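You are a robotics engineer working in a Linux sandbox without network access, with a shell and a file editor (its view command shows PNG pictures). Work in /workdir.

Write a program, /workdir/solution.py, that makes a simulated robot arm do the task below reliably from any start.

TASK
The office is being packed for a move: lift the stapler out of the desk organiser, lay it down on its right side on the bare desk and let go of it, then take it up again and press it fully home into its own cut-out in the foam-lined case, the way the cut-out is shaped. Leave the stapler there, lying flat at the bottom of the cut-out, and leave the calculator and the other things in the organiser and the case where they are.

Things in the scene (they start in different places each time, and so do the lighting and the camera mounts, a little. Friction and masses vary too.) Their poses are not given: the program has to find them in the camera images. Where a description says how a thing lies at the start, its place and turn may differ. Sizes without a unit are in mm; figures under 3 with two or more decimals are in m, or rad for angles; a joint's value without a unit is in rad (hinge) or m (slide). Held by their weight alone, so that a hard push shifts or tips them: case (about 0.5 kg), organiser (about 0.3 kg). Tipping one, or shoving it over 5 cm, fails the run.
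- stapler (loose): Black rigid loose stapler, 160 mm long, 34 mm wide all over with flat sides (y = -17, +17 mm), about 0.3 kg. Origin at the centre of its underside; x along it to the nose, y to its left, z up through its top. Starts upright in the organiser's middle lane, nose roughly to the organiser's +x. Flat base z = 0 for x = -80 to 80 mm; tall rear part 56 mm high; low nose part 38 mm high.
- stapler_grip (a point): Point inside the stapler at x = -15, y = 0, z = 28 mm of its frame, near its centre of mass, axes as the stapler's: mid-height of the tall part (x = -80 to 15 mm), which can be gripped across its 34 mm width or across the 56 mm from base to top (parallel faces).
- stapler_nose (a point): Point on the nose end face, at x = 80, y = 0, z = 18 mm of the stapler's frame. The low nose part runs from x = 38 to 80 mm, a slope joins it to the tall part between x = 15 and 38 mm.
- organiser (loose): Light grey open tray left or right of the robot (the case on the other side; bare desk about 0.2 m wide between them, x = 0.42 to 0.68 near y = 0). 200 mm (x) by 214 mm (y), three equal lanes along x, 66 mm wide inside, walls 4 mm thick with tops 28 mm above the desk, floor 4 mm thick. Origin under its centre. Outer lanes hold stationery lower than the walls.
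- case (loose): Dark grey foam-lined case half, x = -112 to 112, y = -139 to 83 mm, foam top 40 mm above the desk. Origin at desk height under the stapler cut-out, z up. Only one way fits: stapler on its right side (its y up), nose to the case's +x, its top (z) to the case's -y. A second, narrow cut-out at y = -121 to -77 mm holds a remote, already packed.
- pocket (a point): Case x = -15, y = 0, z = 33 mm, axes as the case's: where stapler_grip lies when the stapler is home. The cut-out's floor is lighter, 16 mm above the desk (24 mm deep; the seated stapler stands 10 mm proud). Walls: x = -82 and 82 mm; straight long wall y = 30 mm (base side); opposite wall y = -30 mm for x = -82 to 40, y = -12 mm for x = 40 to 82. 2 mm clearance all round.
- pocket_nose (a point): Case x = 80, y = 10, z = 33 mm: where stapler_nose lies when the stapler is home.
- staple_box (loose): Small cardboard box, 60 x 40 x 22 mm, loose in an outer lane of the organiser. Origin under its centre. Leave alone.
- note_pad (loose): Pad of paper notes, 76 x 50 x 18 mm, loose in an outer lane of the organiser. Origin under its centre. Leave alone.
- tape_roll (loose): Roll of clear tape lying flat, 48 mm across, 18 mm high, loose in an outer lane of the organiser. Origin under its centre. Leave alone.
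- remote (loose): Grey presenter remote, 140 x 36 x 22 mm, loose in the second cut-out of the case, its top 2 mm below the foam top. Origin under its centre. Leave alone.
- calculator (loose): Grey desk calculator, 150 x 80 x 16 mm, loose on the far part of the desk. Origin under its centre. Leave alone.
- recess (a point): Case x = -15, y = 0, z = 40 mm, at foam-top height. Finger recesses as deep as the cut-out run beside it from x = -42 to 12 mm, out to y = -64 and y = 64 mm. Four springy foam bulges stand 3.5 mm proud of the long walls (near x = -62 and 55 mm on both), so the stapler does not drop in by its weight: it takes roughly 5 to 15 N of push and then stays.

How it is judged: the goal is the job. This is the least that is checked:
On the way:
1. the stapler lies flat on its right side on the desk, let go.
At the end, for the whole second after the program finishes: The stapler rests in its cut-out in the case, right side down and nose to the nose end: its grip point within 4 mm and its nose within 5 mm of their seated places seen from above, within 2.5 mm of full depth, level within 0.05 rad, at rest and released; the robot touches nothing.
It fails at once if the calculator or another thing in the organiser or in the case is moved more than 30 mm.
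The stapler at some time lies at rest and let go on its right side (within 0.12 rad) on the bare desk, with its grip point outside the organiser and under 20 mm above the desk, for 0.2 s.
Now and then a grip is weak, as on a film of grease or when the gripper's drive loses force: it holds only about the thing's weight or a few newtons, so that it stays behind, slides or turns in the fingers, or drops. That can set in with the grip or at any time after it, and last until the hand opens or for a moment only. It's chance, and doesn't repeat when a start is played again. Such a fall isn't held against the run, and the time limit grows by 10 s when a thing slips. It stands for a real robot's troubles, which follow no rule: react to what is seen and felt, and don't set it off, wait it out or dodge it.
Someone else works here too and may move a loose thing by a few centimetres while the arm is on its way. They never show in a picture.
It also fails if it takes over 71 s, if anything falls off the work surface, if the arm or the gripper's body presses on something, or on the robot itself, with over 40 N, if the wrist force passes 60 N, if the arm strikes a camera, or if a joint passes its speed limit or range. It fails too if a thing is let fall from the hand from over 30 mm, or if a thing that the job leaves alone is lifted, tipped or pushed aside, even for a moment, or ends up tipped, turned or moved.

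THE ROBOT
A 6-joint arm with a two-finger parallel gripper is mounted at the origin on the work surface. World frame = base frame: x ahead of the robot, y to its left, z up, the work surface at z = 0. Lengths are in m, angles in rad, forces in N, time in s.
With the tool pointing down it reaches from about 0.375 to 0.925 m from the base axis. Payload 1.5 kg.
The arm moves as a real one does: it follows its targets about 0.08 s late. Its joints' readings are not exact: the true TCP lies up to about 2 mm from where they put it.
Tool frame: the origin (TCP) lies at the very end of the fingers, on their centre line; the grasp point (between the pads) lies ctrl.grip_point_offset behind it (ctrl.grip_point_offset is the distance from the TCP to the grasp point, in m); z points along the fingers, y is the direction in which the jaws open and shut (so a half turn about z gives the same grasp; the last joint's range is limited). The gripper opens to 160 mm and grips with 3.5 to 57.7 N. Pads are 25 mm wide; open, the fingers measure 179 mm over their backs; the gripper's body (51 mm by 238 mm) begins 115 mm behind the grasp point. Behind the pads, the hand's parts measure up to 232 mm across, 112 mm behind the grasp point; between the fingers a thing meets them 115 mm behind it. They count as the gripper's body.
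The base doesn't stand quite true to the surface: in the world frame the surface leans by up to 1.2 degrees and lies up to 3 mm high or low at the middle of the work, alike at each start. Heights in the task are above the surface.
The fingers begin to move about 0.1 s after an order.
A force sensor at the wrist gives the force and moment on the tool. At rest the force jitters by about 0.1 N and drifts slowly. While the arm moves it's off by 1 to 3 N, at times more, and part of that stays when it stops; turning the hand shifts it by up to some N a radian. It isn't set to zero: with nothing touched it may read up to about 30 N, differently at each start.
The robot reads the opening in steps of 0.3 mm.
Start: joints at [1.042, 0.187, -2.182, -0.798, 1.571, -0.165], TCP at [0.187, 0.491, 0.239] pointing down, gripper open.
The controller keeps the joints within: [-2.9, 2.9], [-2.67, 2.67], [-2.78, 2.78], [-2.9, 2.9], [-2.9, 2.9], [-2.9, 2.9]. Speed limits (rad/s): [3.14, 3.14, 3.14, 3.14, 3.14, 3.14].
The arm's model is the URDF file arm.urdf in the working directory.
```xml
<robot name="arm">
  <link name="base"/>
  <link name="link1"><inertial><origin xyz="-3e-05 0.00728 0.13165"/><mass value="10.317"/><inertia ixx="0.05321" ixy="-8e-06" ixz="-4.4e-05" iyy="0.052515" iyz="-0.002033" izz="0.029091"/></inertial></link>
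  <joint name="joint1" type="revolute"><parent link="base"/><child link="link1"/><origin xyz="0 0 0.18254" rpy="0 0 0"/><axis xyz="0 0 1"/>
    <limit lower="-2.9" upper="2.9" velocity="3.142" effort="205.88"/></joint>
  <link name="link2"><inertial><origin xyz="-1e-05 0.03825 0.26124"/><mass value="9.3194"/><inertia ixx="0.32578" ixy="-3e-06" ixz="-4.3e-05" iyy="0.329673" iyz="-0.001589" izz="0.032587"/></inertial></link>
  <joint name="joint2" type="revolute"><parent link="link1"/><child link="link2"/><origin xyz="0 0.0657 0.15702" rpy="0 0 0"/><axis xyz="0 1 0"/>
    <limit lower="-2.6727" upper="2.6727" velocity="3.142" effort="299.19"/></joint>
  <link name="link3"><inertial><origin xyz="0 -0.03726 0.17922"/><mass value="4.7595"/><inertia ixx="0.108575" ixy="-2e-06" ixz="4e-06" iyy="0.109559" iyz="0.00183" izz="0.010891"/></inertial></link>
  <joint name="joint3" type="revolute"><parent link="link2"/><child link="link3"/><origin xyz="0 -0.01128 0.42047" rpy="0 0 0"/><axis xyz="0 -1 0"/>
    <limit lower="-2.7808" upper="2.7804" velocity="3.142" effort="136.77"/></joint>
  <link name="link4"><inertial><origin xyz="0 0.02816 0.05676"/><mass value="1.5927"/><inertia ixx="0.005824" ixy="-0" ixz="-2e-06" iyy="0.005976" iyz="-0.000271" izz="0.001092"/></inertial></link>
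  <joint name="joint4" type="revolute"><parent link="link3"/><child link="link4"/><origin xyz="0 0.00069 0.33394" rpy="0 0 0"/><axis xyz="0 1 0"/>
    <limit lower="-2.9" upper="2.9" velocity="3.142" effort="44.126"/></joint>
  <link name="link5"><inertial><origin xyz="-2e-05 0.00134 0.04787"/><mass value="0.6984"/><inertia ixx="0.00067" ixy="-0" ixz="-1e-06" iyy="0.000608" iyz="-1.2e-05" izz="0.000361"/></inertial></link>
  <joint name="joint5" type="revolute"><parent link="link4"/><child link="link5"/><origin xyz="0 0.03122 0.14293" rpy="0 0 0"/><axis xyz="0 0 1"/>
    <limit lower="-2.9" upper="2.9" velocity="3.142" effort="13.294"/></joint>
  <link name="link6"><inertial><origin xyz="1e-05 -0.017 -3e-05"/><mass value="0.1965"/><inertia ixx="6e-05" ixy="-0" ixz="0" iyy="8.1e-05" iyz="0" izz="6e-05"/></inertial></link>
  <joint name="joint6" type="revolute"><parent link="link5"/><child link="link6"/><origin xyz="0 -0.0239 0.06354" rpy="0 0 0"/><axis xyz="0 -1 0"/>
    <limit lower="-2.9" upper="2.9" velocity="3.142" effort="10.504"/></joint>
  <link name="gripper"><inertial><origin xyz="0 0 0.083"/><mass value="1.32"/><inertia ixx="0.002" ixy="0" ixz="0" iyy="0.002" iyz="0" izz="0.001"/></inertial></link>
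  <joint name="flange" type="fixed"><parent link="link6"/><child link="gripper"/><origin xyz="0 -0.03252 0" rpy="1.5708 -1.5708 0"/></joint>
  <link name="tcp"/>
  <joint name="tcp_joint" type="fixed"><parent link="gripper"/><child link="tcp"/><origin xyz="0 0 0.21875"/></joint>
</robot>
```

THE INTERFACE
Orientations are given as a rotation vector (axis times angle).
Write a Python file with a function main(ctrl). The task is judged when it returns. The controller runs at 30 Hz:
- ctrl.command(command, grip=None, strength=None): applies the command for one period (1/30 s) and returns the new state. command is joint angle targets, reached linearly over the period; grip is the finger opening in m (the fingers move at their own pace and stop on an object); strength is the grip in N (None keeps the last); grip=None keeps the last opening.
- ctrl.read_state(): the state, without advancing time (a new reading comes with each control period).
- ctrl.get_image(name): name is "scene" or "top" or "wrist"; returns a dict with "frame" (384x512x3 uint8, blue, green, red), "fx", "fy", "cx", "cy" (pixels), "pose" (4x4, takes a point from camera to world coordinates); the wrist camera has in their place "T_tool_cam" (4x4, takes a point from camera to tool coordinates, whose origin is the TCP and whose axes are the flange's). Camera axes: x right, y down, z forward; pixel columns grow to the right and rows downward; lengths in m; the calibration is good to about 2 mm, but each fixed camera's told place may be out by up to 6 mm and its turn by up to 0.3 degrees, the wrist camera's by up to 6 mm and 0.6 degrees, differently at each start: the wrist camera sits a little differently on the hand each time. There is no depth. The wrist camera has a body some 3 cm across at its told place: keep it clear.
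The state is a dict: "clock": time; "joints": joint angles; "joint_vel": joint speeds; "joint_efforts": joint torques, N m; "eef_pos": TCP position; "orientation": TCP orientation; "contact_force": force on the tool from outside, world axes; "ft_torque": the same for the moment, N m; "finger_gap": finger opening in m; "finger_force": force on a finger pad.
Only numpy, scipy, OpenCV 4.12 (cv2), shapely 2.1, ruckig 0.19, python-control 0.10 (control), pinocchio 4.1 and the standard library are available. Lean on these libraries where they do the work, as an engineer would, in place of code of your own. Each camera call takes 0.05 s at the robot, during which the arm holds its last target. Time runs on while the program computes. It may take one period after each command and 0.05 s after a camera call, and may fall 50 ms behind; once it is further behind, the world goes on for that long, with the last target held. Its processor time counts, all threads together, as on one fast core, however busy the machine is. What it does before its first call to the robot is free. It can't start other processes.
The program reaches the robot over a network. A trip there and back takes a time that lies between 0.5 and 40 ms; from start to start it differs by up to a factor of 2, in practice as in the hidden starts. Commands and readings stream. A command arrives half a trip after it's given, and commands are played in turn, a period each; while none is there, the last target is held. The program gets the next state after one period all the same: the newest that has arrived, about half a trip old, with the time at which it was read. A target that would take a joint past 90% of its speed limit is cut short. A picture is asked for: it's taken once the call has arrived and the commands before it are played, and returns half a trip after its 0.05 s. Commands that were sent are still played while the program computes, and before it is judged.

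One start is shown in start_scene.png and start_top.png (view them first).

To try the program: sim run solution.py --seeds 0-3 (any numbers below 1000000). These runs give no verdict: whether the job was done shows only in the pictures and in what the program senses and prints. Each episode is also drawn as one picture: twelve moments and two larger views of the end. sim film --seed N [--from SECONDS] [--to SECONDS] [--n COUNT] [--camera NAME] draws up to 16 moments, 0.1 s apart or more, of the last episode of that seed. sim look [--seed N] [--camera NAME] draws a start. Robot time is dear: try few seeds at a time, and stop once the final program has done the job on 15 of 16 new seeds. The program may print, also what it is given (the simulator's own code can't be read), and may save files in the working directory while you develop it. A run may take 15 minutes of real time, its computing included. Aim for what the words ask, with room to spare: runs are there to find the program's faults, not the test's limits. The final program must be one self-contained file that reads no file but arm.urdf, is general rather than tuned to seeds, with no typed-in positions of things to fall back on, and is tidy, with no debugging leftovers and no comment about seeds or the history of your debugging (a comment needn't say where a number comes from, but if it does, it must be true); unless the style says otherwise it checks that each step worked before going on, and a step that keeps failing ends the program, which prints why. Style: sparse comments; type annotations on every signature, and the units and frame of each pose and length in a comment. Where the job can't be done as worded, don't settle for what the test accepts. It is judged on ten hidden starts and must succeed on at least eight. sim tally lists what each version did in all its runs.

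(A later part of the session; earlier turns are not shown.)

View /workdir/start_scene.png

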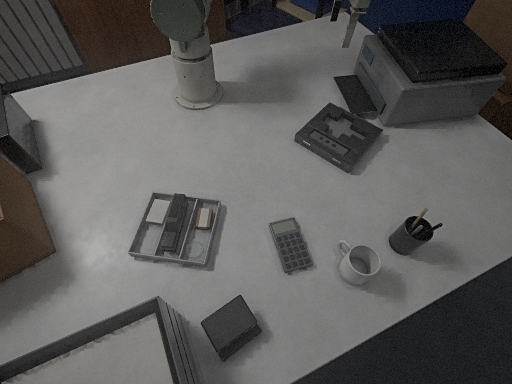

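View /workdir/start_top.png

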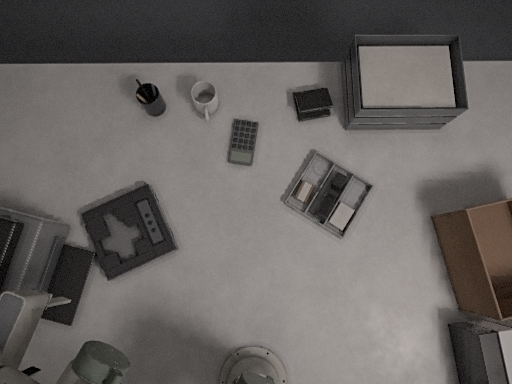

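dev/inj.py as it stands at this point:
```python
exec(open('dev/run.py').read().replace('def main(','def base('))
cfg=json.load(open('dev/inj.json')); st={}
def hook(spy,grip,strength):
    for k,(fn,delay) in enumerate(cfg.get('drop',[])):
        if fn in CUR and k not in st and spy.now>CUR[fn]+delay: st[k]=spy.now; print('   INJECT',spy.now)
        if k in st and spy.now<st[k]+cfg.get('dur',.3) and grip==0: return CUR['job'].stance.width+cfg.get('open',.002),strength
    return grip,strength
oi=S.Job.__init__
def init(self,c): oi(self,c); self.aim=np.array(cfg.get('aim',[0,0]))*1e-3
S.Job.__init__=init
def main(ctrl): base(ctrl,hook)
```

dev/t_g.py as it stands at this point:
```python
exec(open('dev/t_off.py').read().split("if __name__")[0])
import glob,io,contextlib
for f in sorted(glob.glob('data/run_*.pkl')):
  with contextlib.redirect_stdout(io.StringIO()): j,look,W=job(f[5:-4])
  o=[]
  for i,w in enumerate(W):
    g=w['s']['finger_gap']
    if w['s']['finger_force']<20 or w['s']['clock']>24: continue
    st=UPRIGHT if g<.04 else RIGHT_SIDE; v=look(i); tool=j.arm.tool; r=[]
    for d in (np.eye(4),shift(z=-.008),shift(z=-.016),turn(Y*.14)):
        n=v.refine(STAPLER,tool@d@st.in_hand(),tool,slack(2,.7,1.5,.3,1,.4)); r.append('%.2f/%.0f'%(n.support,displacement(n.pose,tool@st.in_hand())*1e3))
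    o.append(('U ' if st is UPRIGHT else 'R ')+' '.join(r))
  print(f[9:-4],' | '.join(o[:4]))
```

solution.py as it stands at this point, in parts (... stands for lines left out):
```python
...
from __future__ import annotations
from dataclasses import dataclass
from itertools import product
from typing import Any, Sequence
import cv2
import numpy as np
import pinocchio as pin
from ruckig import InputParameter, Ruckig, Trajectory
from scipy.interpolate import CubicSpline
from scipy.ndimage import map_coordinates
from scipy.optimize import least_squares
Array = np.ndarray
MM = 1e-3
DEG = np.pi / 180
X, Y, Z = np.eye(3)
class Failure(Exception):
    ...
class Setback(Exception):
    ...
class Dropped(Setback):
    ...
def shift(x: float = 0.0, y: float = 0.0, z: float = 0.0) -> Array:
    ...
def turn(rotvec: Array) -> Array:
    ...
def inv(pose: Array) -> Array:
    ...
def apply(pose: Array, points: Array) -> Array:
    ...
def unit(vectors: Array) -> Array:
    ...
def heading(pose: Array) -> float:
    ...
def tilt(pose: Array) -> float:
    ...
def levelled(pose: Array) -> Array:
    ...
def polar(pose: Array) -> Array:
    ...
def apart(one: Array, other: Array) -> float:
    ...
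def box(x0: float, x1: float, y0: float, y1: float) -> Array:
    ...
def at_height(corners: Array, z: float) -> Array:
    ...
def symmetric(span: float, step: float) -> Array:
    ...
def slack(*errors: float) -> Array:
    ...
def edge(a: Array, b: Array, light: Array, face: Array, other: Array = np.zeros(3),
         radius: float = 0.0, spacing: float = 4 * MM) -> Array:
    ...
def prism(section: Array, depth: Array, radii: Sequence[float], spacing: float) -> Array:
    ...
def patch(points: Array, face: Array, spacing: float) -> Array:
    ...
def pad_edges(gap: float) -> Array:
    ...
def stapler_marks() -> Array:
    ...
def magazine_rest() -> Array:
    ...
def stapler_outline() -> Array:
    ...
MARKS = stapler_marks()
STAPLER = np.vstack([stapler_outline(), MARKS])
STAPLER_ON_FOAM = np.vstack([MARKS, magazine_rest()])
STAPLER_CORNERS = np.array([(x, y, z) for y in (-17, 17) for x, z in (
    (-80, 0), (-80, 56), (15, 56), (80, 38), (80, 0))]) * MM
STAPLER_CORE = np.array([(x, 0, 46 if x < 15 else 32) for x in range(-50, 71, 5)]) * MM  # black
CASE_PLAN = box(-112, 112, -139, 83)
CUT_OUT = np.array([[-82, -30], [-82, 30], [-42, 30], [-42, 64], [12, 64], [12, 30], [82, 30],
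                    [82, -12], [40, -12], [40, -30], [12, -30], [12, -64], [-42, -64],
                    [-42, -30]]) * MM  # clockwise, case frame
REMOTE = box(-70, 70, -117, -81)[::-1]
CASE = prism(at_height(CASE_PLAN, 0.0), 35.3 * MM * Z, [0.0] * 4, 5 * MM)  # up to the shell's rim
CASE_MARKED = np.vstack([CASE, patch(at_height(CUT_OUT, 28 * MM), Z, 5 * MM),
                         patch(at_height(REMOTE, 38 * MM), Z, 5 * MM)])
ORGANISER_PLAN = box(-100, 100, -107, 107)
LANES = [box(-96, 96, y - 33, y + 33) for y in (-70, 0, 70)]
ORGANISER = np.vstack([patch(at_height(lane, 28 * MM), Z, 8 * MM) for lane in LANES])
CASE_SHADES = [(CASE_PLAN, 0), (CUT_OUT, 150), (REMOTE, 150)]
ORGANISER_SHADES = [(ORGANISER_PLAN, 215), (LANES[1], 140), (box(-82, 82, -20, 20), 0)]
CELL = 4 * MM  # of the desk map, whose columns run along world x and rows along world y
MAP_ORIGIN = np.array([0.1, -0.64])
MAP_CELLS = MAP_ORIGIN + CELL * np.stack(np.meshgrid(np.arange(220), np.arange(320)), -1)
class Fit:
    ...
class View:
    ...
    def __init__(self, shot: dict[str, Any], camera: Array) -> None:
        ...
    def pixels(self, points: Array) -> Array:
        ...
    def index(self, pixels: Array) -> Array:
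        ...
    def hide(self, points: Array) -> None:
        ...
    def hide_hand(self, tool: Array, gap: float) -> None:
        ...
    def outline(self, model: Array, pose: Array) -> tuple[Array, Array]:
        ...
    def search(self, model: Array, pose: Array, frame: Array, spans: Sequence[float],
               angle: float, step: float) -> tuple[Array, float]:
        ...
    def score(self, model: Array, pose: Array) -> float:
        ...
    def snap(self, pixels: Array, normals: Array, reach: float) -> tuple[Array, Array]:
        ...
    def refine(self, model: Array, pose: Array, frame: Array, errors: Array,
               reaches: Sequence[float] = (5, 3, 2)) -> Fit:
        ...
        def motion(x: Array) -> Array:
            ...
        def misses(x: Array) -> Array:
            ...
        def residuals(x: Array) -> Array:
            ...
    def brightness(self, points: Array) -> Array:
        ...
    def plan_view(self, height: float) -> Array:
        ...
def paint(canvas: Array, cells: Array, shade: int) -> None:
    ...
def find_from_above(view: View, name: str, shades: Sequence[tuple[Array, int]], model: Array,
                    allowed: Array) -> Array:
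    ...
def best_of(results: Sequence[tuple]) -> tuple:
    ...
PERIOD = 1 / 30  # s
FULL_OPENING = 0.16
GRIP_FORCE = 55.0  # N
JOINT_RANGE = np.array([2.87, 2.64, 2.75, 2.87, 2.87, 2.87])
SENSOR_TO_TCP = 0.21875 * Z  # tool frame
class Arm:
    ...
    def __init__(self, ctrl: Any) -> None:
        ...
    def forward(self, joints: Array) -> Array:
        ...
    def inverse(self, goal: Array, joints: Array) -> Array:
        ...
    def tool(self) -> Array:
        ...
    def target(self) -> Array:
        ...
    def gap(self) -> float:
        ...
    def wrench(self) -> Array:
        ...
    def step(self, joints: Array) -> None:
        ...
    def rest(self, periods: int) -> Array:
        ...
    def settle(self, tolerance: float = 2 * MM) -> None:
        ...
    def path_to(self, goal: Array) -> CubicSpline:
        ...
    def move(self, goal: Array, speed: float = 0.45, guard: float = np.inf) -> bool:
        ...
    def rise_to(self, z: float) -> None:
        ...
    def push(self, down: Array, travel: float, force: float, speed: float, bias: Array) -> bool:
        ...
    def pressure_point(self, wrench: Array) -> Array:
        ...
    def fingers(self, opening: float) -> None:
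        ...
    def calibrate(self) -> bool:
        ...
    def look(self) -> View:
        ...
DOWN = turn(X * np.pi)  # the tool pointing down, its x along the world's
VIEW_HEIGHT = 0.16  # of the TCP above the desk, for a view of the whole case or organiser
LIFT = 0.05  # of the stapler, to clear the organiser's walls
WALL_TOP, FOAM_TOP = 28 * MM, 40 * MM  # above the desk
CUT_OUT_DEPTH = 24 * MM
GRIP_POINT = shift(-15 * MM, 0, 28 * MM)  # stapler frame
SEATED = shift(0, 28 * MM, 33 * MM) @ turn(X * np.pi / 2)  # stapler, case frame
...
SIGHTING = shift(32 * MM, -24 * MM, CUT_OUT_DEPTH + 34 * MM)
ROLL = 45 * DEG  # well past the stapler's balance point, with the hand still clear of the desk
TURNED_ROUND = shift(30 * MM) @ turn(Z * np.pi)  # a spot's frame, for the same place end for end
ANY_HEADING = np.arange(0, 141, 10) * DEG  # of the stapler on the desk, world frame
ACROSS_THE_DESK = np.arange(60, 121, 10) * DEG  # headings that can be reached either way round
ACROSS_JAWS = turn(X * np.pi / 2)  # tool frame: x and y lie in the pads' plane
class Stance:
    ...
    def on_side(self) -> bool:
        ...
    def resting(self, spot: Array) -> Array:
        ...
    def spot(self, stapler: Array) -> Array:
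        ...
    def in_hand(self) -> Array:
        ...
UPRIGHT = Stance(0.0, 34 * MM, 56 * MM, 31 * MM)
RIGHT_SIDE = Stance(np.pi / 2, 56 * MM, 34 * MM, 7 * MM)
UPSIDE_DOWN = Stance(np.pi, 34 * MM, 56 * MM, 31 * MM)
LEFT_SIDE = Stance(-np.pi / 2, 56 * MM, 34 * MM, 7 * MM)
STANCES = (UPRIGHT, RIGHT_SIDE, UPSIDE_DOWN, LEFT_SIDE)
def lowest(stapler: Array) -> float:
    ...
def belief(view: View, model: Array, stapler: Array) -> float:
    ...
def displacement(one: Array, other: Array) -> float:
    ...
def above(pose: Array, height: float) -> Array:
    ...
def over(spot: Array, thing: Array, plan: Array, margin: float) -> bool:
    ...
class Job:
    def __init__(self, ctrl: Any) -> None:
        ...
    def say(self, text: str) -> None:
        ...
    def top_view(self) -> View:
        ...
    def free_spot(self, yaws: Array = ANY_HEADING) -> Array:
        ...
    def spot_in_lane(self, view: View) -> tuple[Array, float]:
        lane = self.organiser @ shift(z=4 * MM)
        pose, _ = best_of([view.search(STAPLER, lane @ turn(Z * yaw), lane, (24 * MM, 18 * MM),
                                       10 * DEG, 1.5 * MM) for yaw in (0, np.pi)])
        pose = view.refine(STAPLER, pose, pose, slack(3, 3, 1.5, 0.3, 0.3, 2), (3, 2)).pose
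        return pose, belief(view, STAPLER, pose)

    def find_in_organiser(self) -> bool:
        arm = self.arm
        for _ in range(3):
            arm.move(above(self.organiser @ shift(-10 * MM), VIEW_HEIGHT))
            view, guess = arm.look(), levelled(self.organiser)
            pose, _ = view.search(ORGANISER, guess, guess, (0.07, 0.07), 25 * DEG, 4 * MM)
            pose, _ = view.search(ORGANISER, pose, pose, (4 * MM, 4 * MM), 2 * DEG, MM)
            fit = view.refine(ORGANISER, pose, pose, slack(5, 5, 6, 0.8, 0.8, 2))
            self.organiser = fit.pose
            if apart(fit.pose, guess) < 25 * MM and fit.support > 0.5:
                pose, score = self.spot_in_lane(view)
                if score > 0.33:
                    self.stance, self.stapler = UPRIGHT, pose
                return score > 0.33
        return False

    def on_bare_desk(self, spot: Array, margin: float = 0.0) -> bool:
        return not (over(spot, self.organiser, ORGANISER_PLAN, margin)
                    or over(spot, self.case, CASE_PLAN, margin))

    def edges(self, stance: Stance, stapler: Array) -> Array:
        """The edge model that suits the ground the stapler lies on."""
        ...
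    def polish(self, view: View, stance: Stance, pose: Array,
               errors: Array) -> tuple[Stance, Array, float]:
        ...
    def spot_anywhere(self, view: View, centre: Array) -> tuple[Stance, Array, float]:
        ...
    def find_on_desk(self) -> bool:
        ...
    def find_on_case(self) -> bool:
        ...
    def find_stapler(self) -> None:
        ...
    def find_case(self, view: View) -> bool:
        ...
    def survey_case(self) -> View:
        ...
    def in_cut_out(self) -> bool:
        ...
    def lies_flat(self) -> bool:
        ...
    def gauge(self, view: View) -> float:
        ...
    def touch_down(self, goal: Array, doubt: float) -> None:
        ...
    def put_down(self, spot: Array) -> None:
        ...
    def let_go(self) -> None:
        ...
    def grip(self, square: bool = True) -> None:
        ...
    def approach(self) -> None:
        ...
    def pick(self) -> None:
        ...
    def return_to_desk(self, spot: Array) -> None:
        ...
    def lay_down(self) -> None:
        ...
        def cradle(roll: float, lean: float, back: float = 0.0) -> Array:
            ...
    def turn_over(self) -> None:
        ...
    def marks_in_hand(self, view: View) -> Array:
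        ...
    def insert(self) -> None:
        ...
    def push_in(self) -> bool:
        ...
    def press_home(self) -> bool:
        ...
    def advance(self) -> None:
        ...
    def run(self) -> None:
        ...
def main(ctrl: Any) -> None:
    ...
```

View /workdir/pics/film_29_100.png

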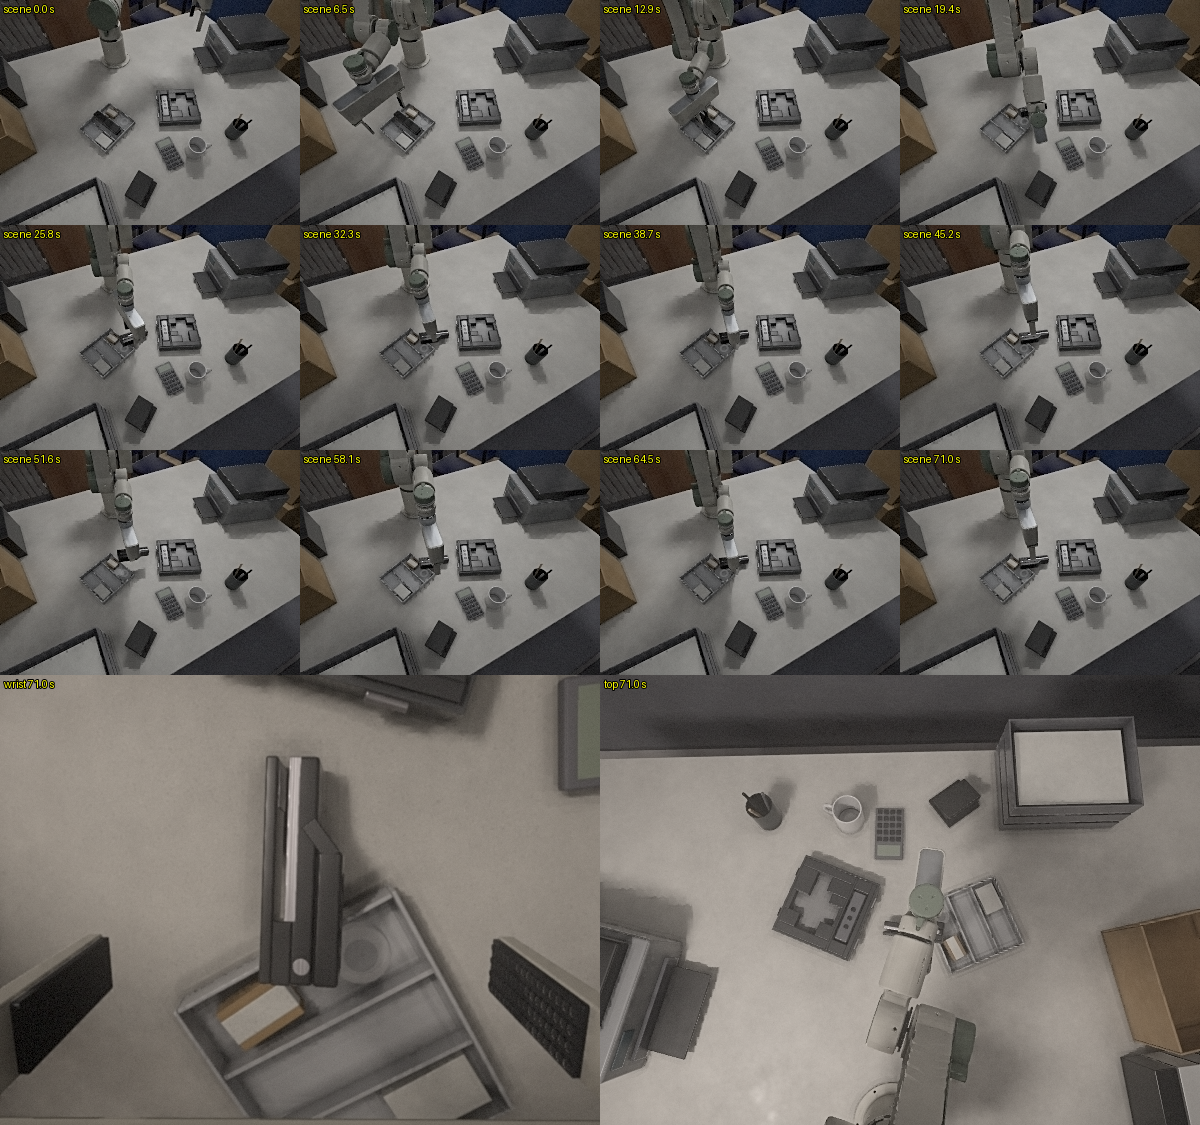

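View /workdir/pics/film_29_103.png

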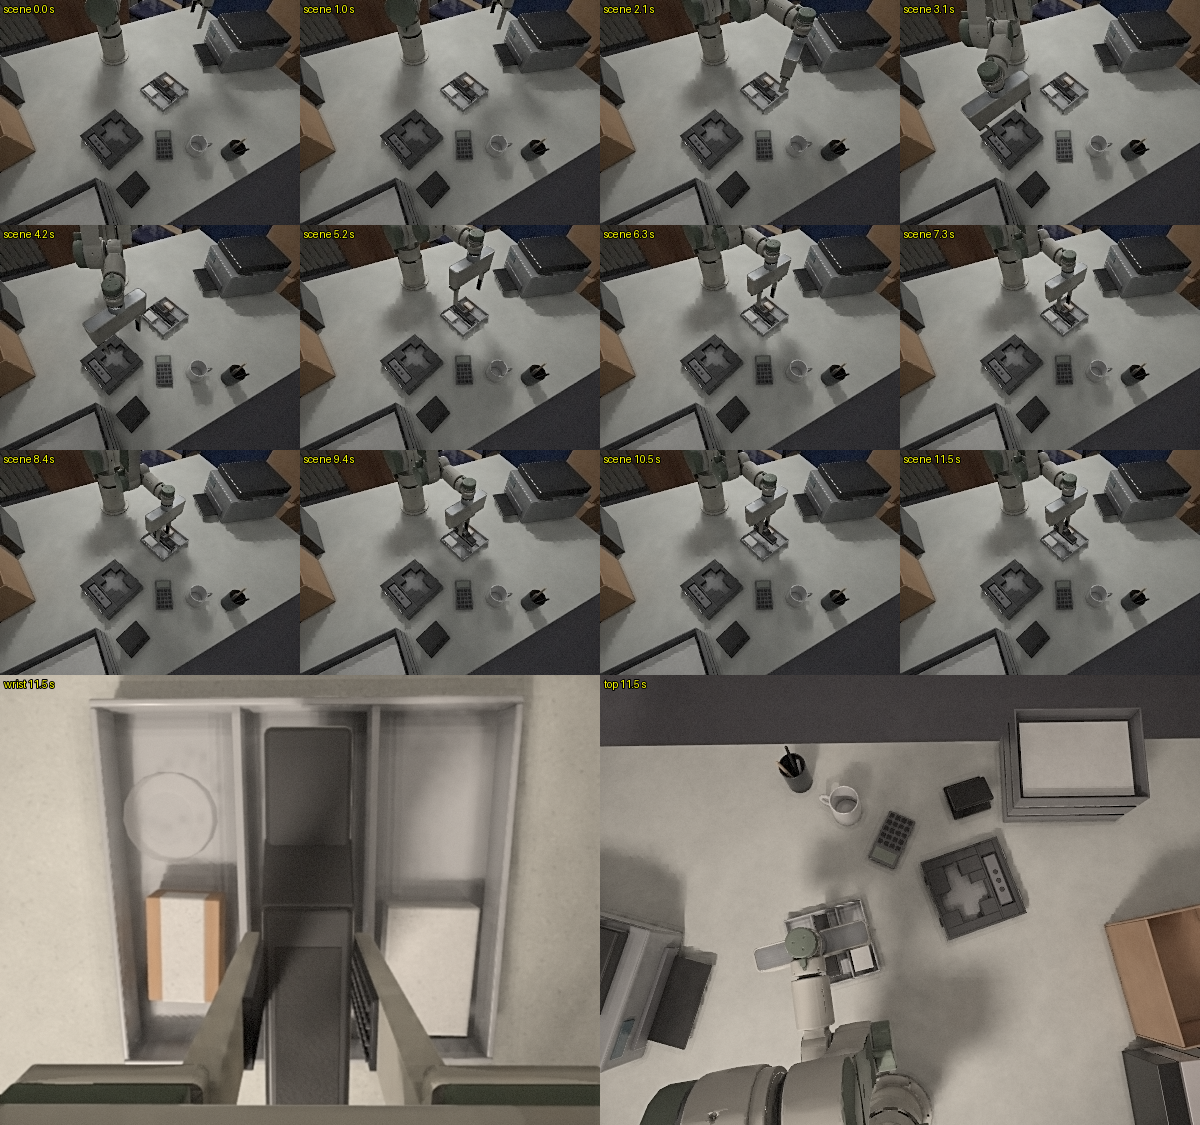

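```bash
cd /workdir && cat dev/t_top.py; ls data | head -50; sim look --seed 100 --camera top; sim look --seed 103 --camera top; sim film --seed 100 --from 12 --to 26 --n 16 --camera top
```

```text
import sys; sys.path.insert(0,'.')
from solution import *
import pickle,time
d=pickle.load(open('data/probe.pkl','rb')); out=[]
for i in [1,2,3,4,5,6]+list(range(8,26)):
    class C:
        def read_state(s): return dict(joints=np.array([1.042, 0.187, -2.182, -0.798, 1.571, -0.165]))
        def get_image(s,n): return dict(d['top'],frame=cv2.imread(f'pics/look_{i}.png'))
    t=time.time(); j=Job(C()); t1=time.time(); sp=j.free_spot()
    g=sp@shift(y=.028,z=0)@turn(X*ROLL)@shift(.015,.017)@inv(UPRIGHT.in_hand()); q=j.arm.inverse(above(sp,.1),np.array([0,.2,-2.2,-.8,1.57,-heading(sp)])); q=j.arm.inverse(g,q)
    print(i,round(t1-t,2),round(time.time()-t1,2),q.round(2))
    im=cv2.cvtColor(j.bare*200,8)
    for T,P in((j.case,CASE_PLAN),(j.case,CUT_OUT),(j.organiser,ORGANISER_PLAN),(sp,box(-65,95,-28,28)),(sp,box(-30,30,-190,-28))): cv2.polylines(im,[((apply(T,at_height(P,0))[:,:2]-MAP_ORIGIN)/CELL).round().astype(np.int32)],True,(0,0,255))
    out.append(im)
cv2.imwrite('m.png',np.vstack([np.hstack(out[k:k+8]) for k in (0,8,16)]))
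ba.npy
ba3.pkl
ba4.pkl
col_440.pkl
col_592.pkl
first.pkl
probe.pkl
run_1242.pkl
run_3998.pkl
run_4595.pkl
run_50.pkl
run_565.pkl
run_6391.pkl
run_6462.pkl
run_6967.pkl
run_7419.pkl
run_774.pkl
run_7957.pkl
run_8147.pkl
run_8703.pkl
run_9905.pkl
run_9920.pkl
s1.pkl
s10.pkl
s12.pkl
s13.pkl
s14.pkl
s15.pkl
s2.pkl
s6.pkl
s9.pkl
tmp.pkl
tour_3998.pkl
picture: /workdir/pics/look_26.png
picture: /workdir/pics/look_27.png
picture: /workdir/pics/part_4_100.png
```

```bash
cd /workdir && cat > dev/t_top2.py <<'EOF'
import sys; sys.path.insert(0,'.')
from solution import *
import pickle,time
d=pickle.load(open('data/probe.pkl','rb')); out=[]
for i in map(int,sys.argv[1:]):
    fr=cv2.imread(f'pics/look_{i}.png')
    class C:
        def read_state(s): return dict(joints=np.array([1.042, 0.187, -2.182, -0.798, 1.571, -0.165]))
        def get_image(s,n): return dict(d['top'],frame=fr)
    j=Job(C()); print(i,polar(j.case).round(2),polar(j.organiser).round(2))
    try: sp=j.free_spot()
    except Failure as e: print(e); sp=np.eye(4)
    print(sp[:2,3],heading(sp)/DEG)
    im=cv2.cvtColor(j.bare*200,8); pl=cv2.cvtColor((np.exp(j.top_view().plan_view(0.01))-15).astype(np.uint8),8)
    for m in (im,pl):
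      for T,P in((j.case,CASE_PLAN),(j.case,CUT_OUT),(j.organiser,ORGANISER_PLAN),(sp,box(-65,95,-28,28)),(sp,box(-30,30,-190,-28))): cv2.polylines(m,[((apply(T,at_height(P,0))[:,:2]-MAP_ORIGIN)/CELL).round().astype(np.int32)],True,(0,0,255))
    out.append(np.hstack([im,pl]))
cv2.imwrite('m.png',cv2.resize(np.hstack(out),None,fx=1.7,fy=1.7))
EOF
python3 dev/t_top2.py 26 27
```

View /workdir/m.png

View /workdir/pics/part_4_100.png

```text
26 [ 0.36  0.61  0.   -0.76] [-0.39  0.54  0.    0.83]
[ 0.436 -0.024] 90.0
27 [-0.3   0.63  0.    0.62] [ 0.36  0.49  0.   -0.1 ]
there is no room on the desk to lay the stapler down
[0. 0.] 0.0
```

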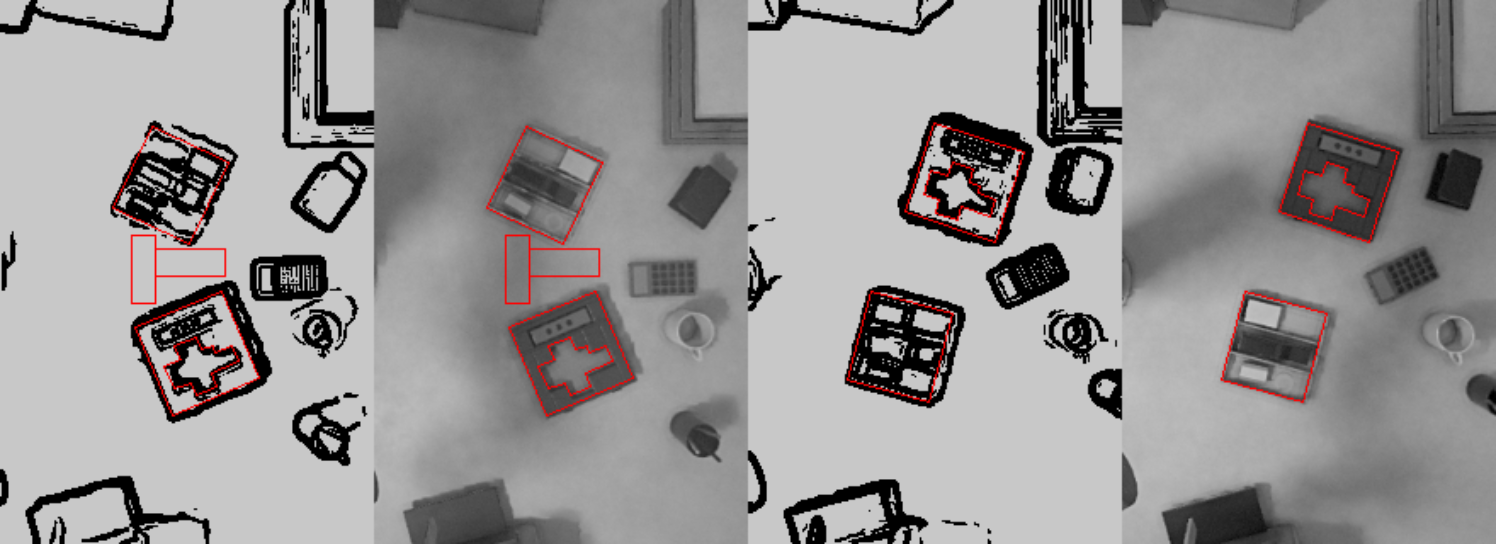

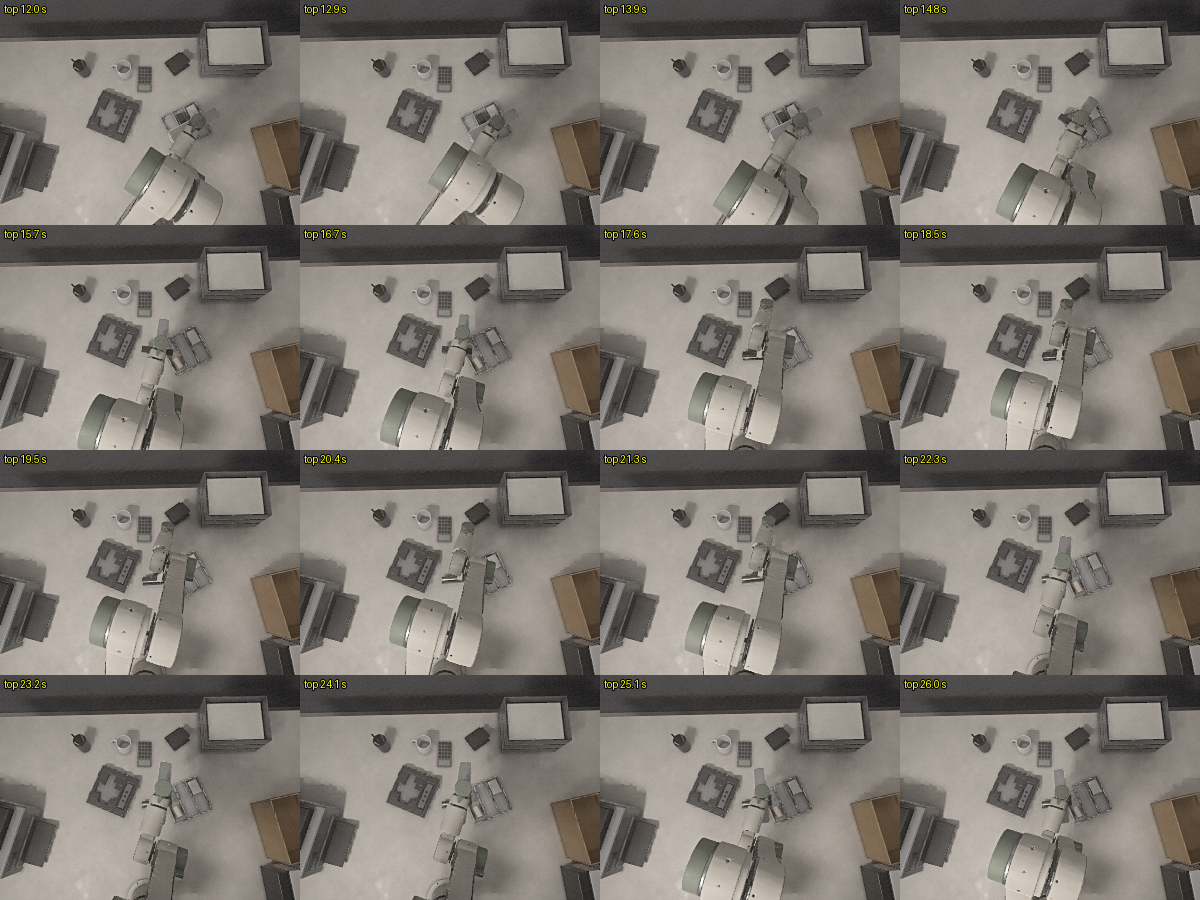

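```bash
cd /workdir && cat > dev/short.py <<'EOF'
exec(open('dev/run.py').read())
ld=S.Job.lay_down
def stop(self):
    self.free_spot(); raise S.Failure('dev stop')
S.Job.lay_down=stop
EOF
sim run dev/short.py --seeds 100
```

```text
seed 100: ran (24.03 s, 6.42 s of it while the program computed)
  peaks (forces smoothed over 0.04 s; joint_speed as a share of its limit): {'wrist_N': 4.98, 'joint_speed': 0.51}
  printed:
       [0.0 calibrate] 70.8 -0.1 -198.0 -12.2 -0.1 89.7 1.00
       [2.6 find_case] 572.6 195.2 5.8 1.1 -0.1 -24.0 0.70 True
       [5.8 spot_in_lane] 560.4 -290.7 -0.1 -0.4 -0.2 -155.9 | 0.00 | org 533.8 -286.2 -3.9 0.4 0.2 24.4
       [7.2 spot_anywhere] 0.0 478.3 -218.3 31.8 8.9 3.2 24.9 0.67
       [7.2 find_stapler] 0.0 478.3 -218.3 31.8 8.9 3.2 24.9
     13.8 s: the fingers have no firm hold
       [15.9 spot_anywhere] 0.0 479.8 -225.8 4.1 0.1 0.6 25.2 0.58
       [15.9 find_stapler] 0.0 479.8 -225.8 4.1 0.1 0.6 25.2
       [22.4 gauge] 15.4 -0.1 30.3 -180.0 0.5 -0.1 d=1.6 sc 0.54 F=55
       [22.4 pick] 
       [22.4 free_spot] 492.0 -80.0 0.0 0.0 0.0 80.0
    stopped: dev stop
    data/run_6716.pkl
seed 100 drawn, picture: /workdir/pics/film_30_100.png
1 run
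```

```bash
cd /workdir && cp data/run_6716.pkl data/s100.pkl && cat dev/rs.py dev/t_off.py && python3 dev/rs.py data/s100.pkl
```

View /workdir/m.png

```text
import cv2,numpy as np,pickle,sys
sys.path.insert(0,'dev'); from collect import fk
d=pickle.load(open(sys.argv[1],'rb'))
I=[]
for i in d['ims']:
    if i['name']=='wrist':
        f=i['frame'].copy(); cv2.putText(f,'%d %.1f'%(len(I),i['s']['clock']),(5,20),0,.6,(0,255,255),1); I.append(f)
I=I[1:]; I+=[I[0]*0]*(-len(I)%3)
m=np.vstack([np.hstack(I[k:k+3]) for k in range(0,len(I),3)])
cv2.imwrite('m.png',cv2.resize((255*(m/255)**.7).astype(np.uint8),None,fx=1.3,fy=1.3,interpolation=cv2.INTER_CUBIC))
import matplotlib; matplotlib.use('Agg'); import matplotlib.pyplot as p
t=np.array([s['clock'] for _,_,s in d['tr']]); F=np.array([s['contact_force'] for _,_,s in d['tr']]); P=np.array([s['eef_pos'] for _,_,s in d['tr']]); C=np.array([fk(q)[:3,3] for q,_,_ in d['tr']])
f,a=p.subplots(4,1,figsize=(18,11),sharex=True); a[0].plot(t,F-F[0]); a[1].plot(t,P[:,2]*1e3,t,C[:,2]*1e3); a[1].set_ylim(0,170); a[2].plot(t,(P-C)*1e3); a[2].set_ylim(-8,8); a[3].plot(t,[s['finger_gap']*1e3 for _,_,s in d['tr']],t,[s['finger_force'] for _,_,s in d['tr']])
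for x in a: x.grid()
p.tight_layout(); p.savefig('m2.png',dpi=90)
exec(open('dev/run.py').read()); from sol import *
sys.path.insert(0,'dev'); from collect import fk
import time
class C:
    now=0
    def __init__(s,ims): s.ims=ims; s.cur=[w for w in ims if w['name']=='wrist'][0]
    def read_state(s): return s.cur['s']
    def get_image(s,n): return s.cur if n=='wrist' else s.ims[0]
def job(f,key='ims'):
    ims=pickle.load(open(f'data/{f}.pkl','rb'))[key]; c=C(ims); CUR['spy']=c; j=Job(c); j.arm.calibrate(); j.arm.settle=lambda *a:0; j.arm.move=lambda *a,**k:0; j.arm.rise_to=lambda *a:0
    W=[w for w in ims if w['name']=='wrist']
    def look(i): c.cur=W[i]; return j.arm.look()
    return j,look,W
if __name__=='__main__':
  for f in ('col_592','col_440'):
    j,look,W=job(f,'log'); look(2); j.find_in_organiser()
  j,look,W=job('first'); look(1); t=time.time(); j.find_in_organiser(); print(time.time()-t); j.held=UPRIGHT.in_hand(); t=time.time(); j.gauge(look(2)); print(time.time()-t); j.gauge(look(3)); j.free_spot()
  j.stance=RIGHT_SIDE; j.stapler=RIGHT_SIDE.resting(shift(.42,.03)@turn(Z*1.4)); v=look(4); j.find_nearby(False); print(v.score(STAPLER,j.stapler)); t=time.time(); j.spot_anywhere(v,shift(.42,.03)@turn(Z*1.4)); print(time.time()-t)
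  j.held=RIGHT_SIDE.in_hand(); v=look(5); j.gauge(v); j.marks_in_hand(v); v=look(6); j.marks_in_hand(v); j.gauge(v); v.hide(apply(j.arm.tool@j.held,STAPLER_CORNERS)); j.find_case(v)
  j,look,W=job('tour_3998'); look(1); j.find_in_organiser(); j.held=UPRIGHT.in_hand(); j.gauge(look(4)); j.gauge(look(5)); j.gauge(look(12))
  for i in (6,7,13,14,15): j.spot_anywhere(look(i),shift(.5,-.03)@turn(Z*.9))
  j.find_case(look(20)); print(show(inv(j.case)@pickle.load(open('data/tour_3998.pkl','rb'))['marks']['foam']))
```

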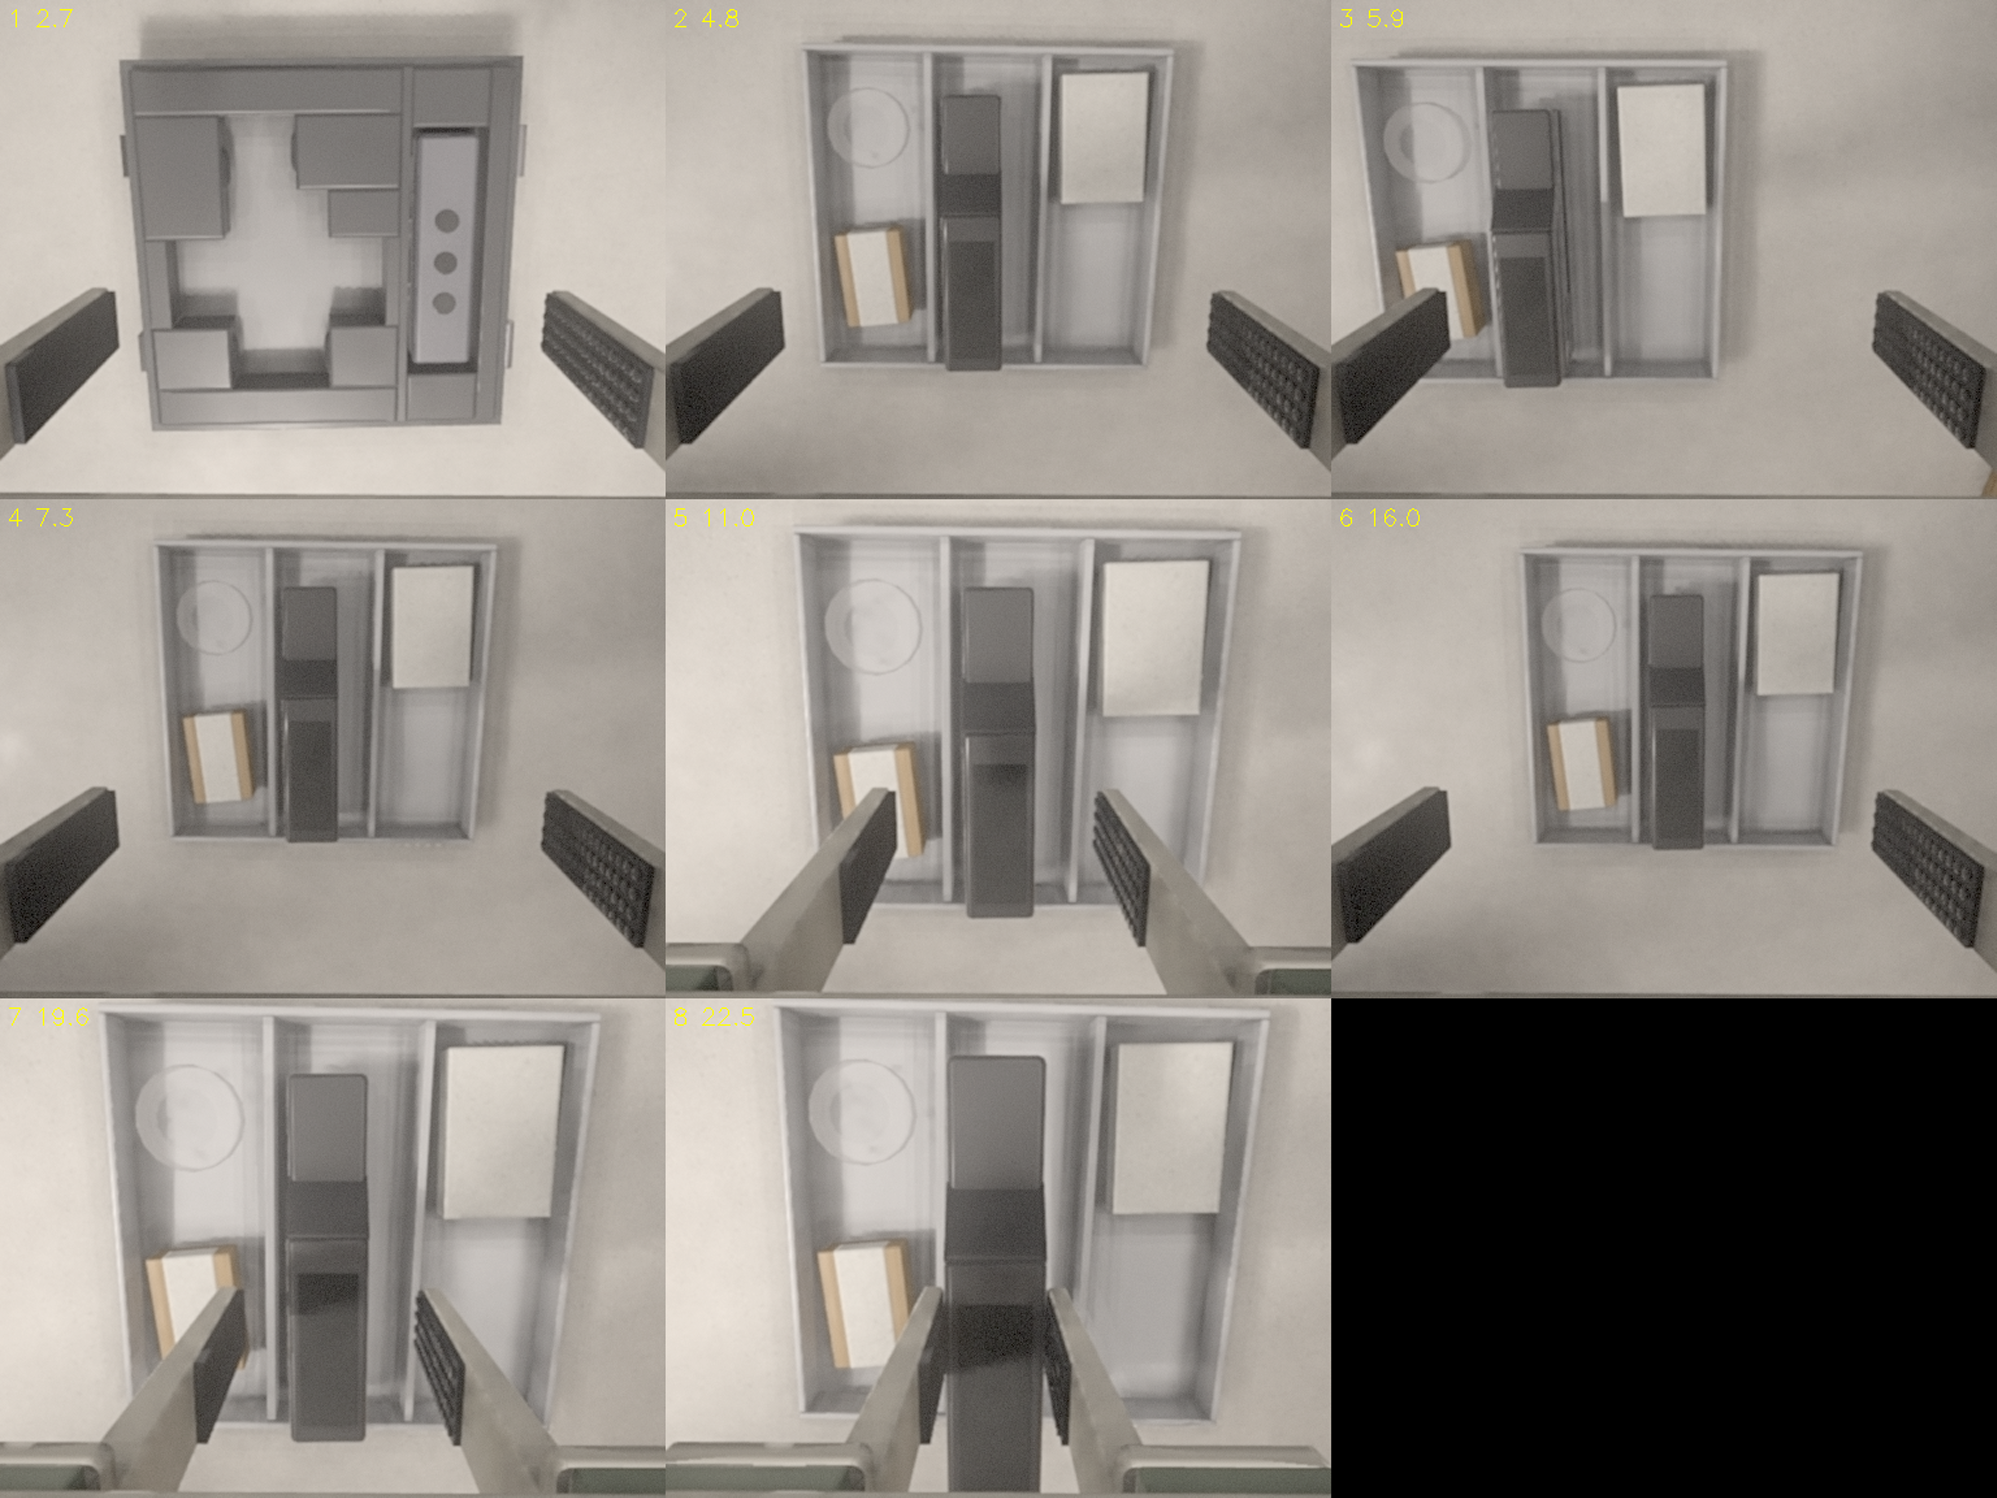

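```bash
cd /workdir && cat > dev/t_org.py <<'EOF'
src=open('dev/t_off.py').read().split("if __name__")[0]; exec(src)
import glob,io,contextlib
rng=np.random.default_rng(0); views=[]; seen=set()
for f in sorted(glob.glob('data/run_*.pkl')):
    try:
        with contextlib.redirect_stdout(io.StringIO()): j,look,W=job(f[5:-4])
    except Exception as e: print(f,e); continue
    tgt=above(j.organiser@shift(-.01),.16)
    ks=[k for k,w in enumerate(W) if np.linalg.norm(np.array(w['s']['eef_pos'])-tgt[:3,3])<.012]
    if not ks: print(f,'none'); continue
    v=look(ks[0]); views.append((f,v,j.organiser))
    g=j.organiser
    def fit(g,span,ang,step):
        t=time.time(); p,s=v.search(ORGANISER,g,g,(span,span),ang*DEG,step)
        p,s2=v.search(ORGANISER,p,p,(4*MM,4*MM),2*DEG,MM)
        F=v.refine(ORGANISER,p,p,slack(5,5,6,.8,.8,2)); return F,s,v.score(ORGANISER,F.pose),time.time()-t
    F,s,s2,t=fit(g,.012,4,.002)
    al=[fit(F.pose@shift(y=y),.006,2,.002) for y in(-.07,.07)]
    line='%s d=%.1f sup %.2f s %.2f %.2f | alias %s |'%(f[9:-4],apart(F.pose,g)*1e3,F.support,s,s2,[(round(a[0].support,2).item(),round(a[2],2)) for a in al])
    for step in(.004,.003,.002):
        ok=0
        for k in range(5):
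            a=rng.uniform(0,6.3); gg=shift(.04*np.cos(a),.04*np.sin(a))@g@turn(Z*rng.uniform(-.2,.2))
            G,_,_,t=fit(gg,.056,15,step); ok+=apart(G.pose,F.pose)<.004
        line+=' %d (%.2fs)'%(ok,t)
    print(line)
EOF
python3 dev/t_org.py
```

```text
1242 d=8.6 sup 0.87 s 0.86 0.83 | alias [(0.59, 0.6), (0.6, 0.66)] | 4 (0.06s) 4 (0.10s) 5 (0.47s)
3998 d=5.8 sup 0.90 s 0.79 0.85 | alias [(0.74, 0.68), (0.67, 0.62)] | 4 (0.06s) 5 (0.09s) 5 (0.45s)
4595 d=9.2 sup 0.93 s 0.77 0.89 | alias [(0.68, 0.7), (0.66, 0.58)] | 5 (0.05s) 5 (0.09s) 5 (0.45s)
50 d=9.7 sup 0.96 s 0.83 0.89 | alias [(0.65, 0.59), (0.78, 0.72)] | 4 (0.06s) 5 (0.10s) 5 (0.44s)
565 d=3.6 sup 0.96 s 0.82 0.87 | alias [(0.74, 0.7), (0.55, 0.56)] | 5 (0.06s) 5 (0.10s) 5 (0.46s)
6391 d=5.1 sup 0.87 s 0.58 0.88 | alias [(0.7, 0.7), (0.76, 0.62)] | 1 (0.05s) 2 (0.09s) 2 (0.47s)
6462 d=8.9 sup 0.97 s 0.81 0.90 | alias [(0.59, 0.59), (0.76, 0.71)] | 3 (0.06s) 3 (0.09s) 5 (0.48s)
6716 d=11.1 sup 0.88 s 0.77 0.85 | alias [(0.77, 0.68), (0.67, 0.63)] | 5 (0.06s) 5 (0.11s) 4 (0.49s)
6967 d=1.1 sup 0.99 s 0.71 0.87 | alias [(0.69, 0.57), (0.7, 0.57)] | 5 (0.06s) 5 (0.09s) 5 (0.44s)
7419 d=6.1 sup 0.96 s 0.81 0.87 | alias [(0.63, 0.64), (0.66, 0.56)] | 5 (0.06s) 4 (0.09s) 5 (0.47s)
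774 d=3.2 sup 0.88 s 0.86 0.85 | alias [(0.63, 0.59), (0.74, 0.69)] | 5 (0.05s) 5 (0.09s) 5 (0.46s)
7957 d=3.3 sup 0.99 s 0.83 0.89 | alias [(0.67, 0.56), (0.67, 0.61)] | 2 (0.05s) 4 (0.10s) 4 (0.44s)
8147 d=0.9 sup 0.91 s 0.80 0.88 | alias [(0.74, 0.63), (0.77, 0.72)] | 5 (0.05s) 5 (0.09s) 5 (0.44s)
8703 d=9.9 sup 0.96 s 0.77 0.87 | alias [(0.66, 0.56), (0.7, 0.56)] | 5 (0.05s) 5 (0.09s) 5 (0.47s)
9905 d=4.2 sup 0.86 s 0.80 0.89 | alias [(0.7, 0.71), (0.76, 0.63)] | 2 (0.05s) 4 (0.08s) 4 (0.50s)
9920 d=9.6 sup 0.83 s 0.79 0.87 | alias [(0.77, 0.69), (0.72, 0.64)] | 4 (0.05s) 5 (0.09s) 5 (0.47s)
```

```bash
cd /workdir && cat > /tmp/e.py <<'EOF'
exec(open('dev/ed.py').read())
between('    def find_in_organiser(self)','    def on_bare_desk','''    def find_organiser(self, view: View) -> bool:
        """Updates the organiser's pose; True if it is well seen and near where it was."""
        guess = levelled(self.organiser)

        def fit_near(start: Array) -> tuple[Array, float]:
            pose, _ = view.search(ORGANISER, start, start, (20 * MM, 20 * MM), 8 * DEG, 2 * MM)
            pose, _ = view.search(ORGANISER, pose, pose, (4 * MM, 4 * MM), 2 * DEG, MM)
            pose = view.refine(ORGANISER, pose, pose, slack(5, 5, 6, 0.8, 0.8, 2)).pose
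            return pose, view.score(ORGANISER, pose)

        fits = [fit_near(guess)]
        if fits[0][1] < 0.8:  # its thin walls are easily matched a lane off: try several starts
            starts = [view.search(model, guess, guess, (0.06, 0.06), 20 * DEG, 3 * MM)[0]
                      for model in (STAPLER, ORGANISER)]
            starts += [starts[1] @ shift(y=y) for y in (-70 * MM, 70 * MM)]
            fits += [fit_near(start) for start in starts]
        pose, score = best_of(fits)
        if score > 0.55:
            self.organiser = pose
        return score > 0.55 and apart(pose, guess) < 25 * MM

    def find_in_organiser(self) -> bool:
        for _ in range(3):
            self.arm.move(above(self.organiser @ shift(-10 * MM), VIEW_HEIGHT))
            view = self.arm.look()
            if self.find_organiser(view):
                pose, score = self.spot_in_lane(view)
                if score > 0.33:
                    self.stance, self.stapler = UPRIGHT, pose
                return score > 0.33
        return False

''')
save()
EOF
python3 /tmp/e.py
cat > dev/t_org.py <<'EOF'
src=open('dev/t_off.py').read().split("if __name__")[0]; exec(src)
import glob,io,contextlib
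rng=np.random.default_rng(0)
for f in sorted(glob.glob('data/run_*.pkl')):
    with contextlib.redirect_stdout(io.StringIO()): j,look,W=job(f[5:-4])
    tgt=above(j.organiser@shift(-.01),.16)
    ks=[k for k,w in enumerate(W) if np.linalg.norm(np.array(w['s']['eef_pos'])-tgt[:3,3])<.012]
    v=look(ks[0]); g=j.organiser; t=time.time(); r=j.find_organiser(v); T=j.organiser; t0=time.time()-t
    with contextlib.redirect_stdout(io.StringIO()): sp,sc=j.spot_in_lane(v)
    ok=[]
    for k in range(8):
        a=rng.uniform(0,6.3); j.organiser=shift(.045*np.cos(a),.045*np.sin(a))@g@turn(Z*rng.uniform(-.25,.25)); t=time.time(); j.find_organiser(v); ok.append(round(apart(j.organiser,T)*1e3))
    print(f[9:-4],r,'%.2f %.2fs | stapler %.2f'%(v.score(ORGANISER,T),t0,sc),show(inv(T)@sp),ok,'%.2fs'%(time.time()-t))
EOF
python3 dev/t_org.py
```

```text
Traceback (most recent call last):
  File "/workdir/dev/t_org.py", line 12, in <module>
    a=rng.uniform(0,6.3); j.organiser=shift(.045*np.cos(a),.045*np.sin(a))@g@turn(Z*rng.uniform(-.25,.25)); t=time.time(); j.find_organiser(v); ok.append(round(apart(j.organiser,T)*1e3))
                                                                                                                           ~~~~~~~~~~~~~~~~^^^
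  File "solution.py", line 709, in find_organiser
    fits = [fit_near(guess)]
            ~~~~~~~~^^^^^^^
  File "solution.py", line 707, in fit_near
    return pose, view.score(ORGANISER, pose)
                 ~~~~~~~~~~^^^^^^^^^^^^^^^^^
  File "<string>", line 18, in score
TypeError: 'float' object is not callable
```

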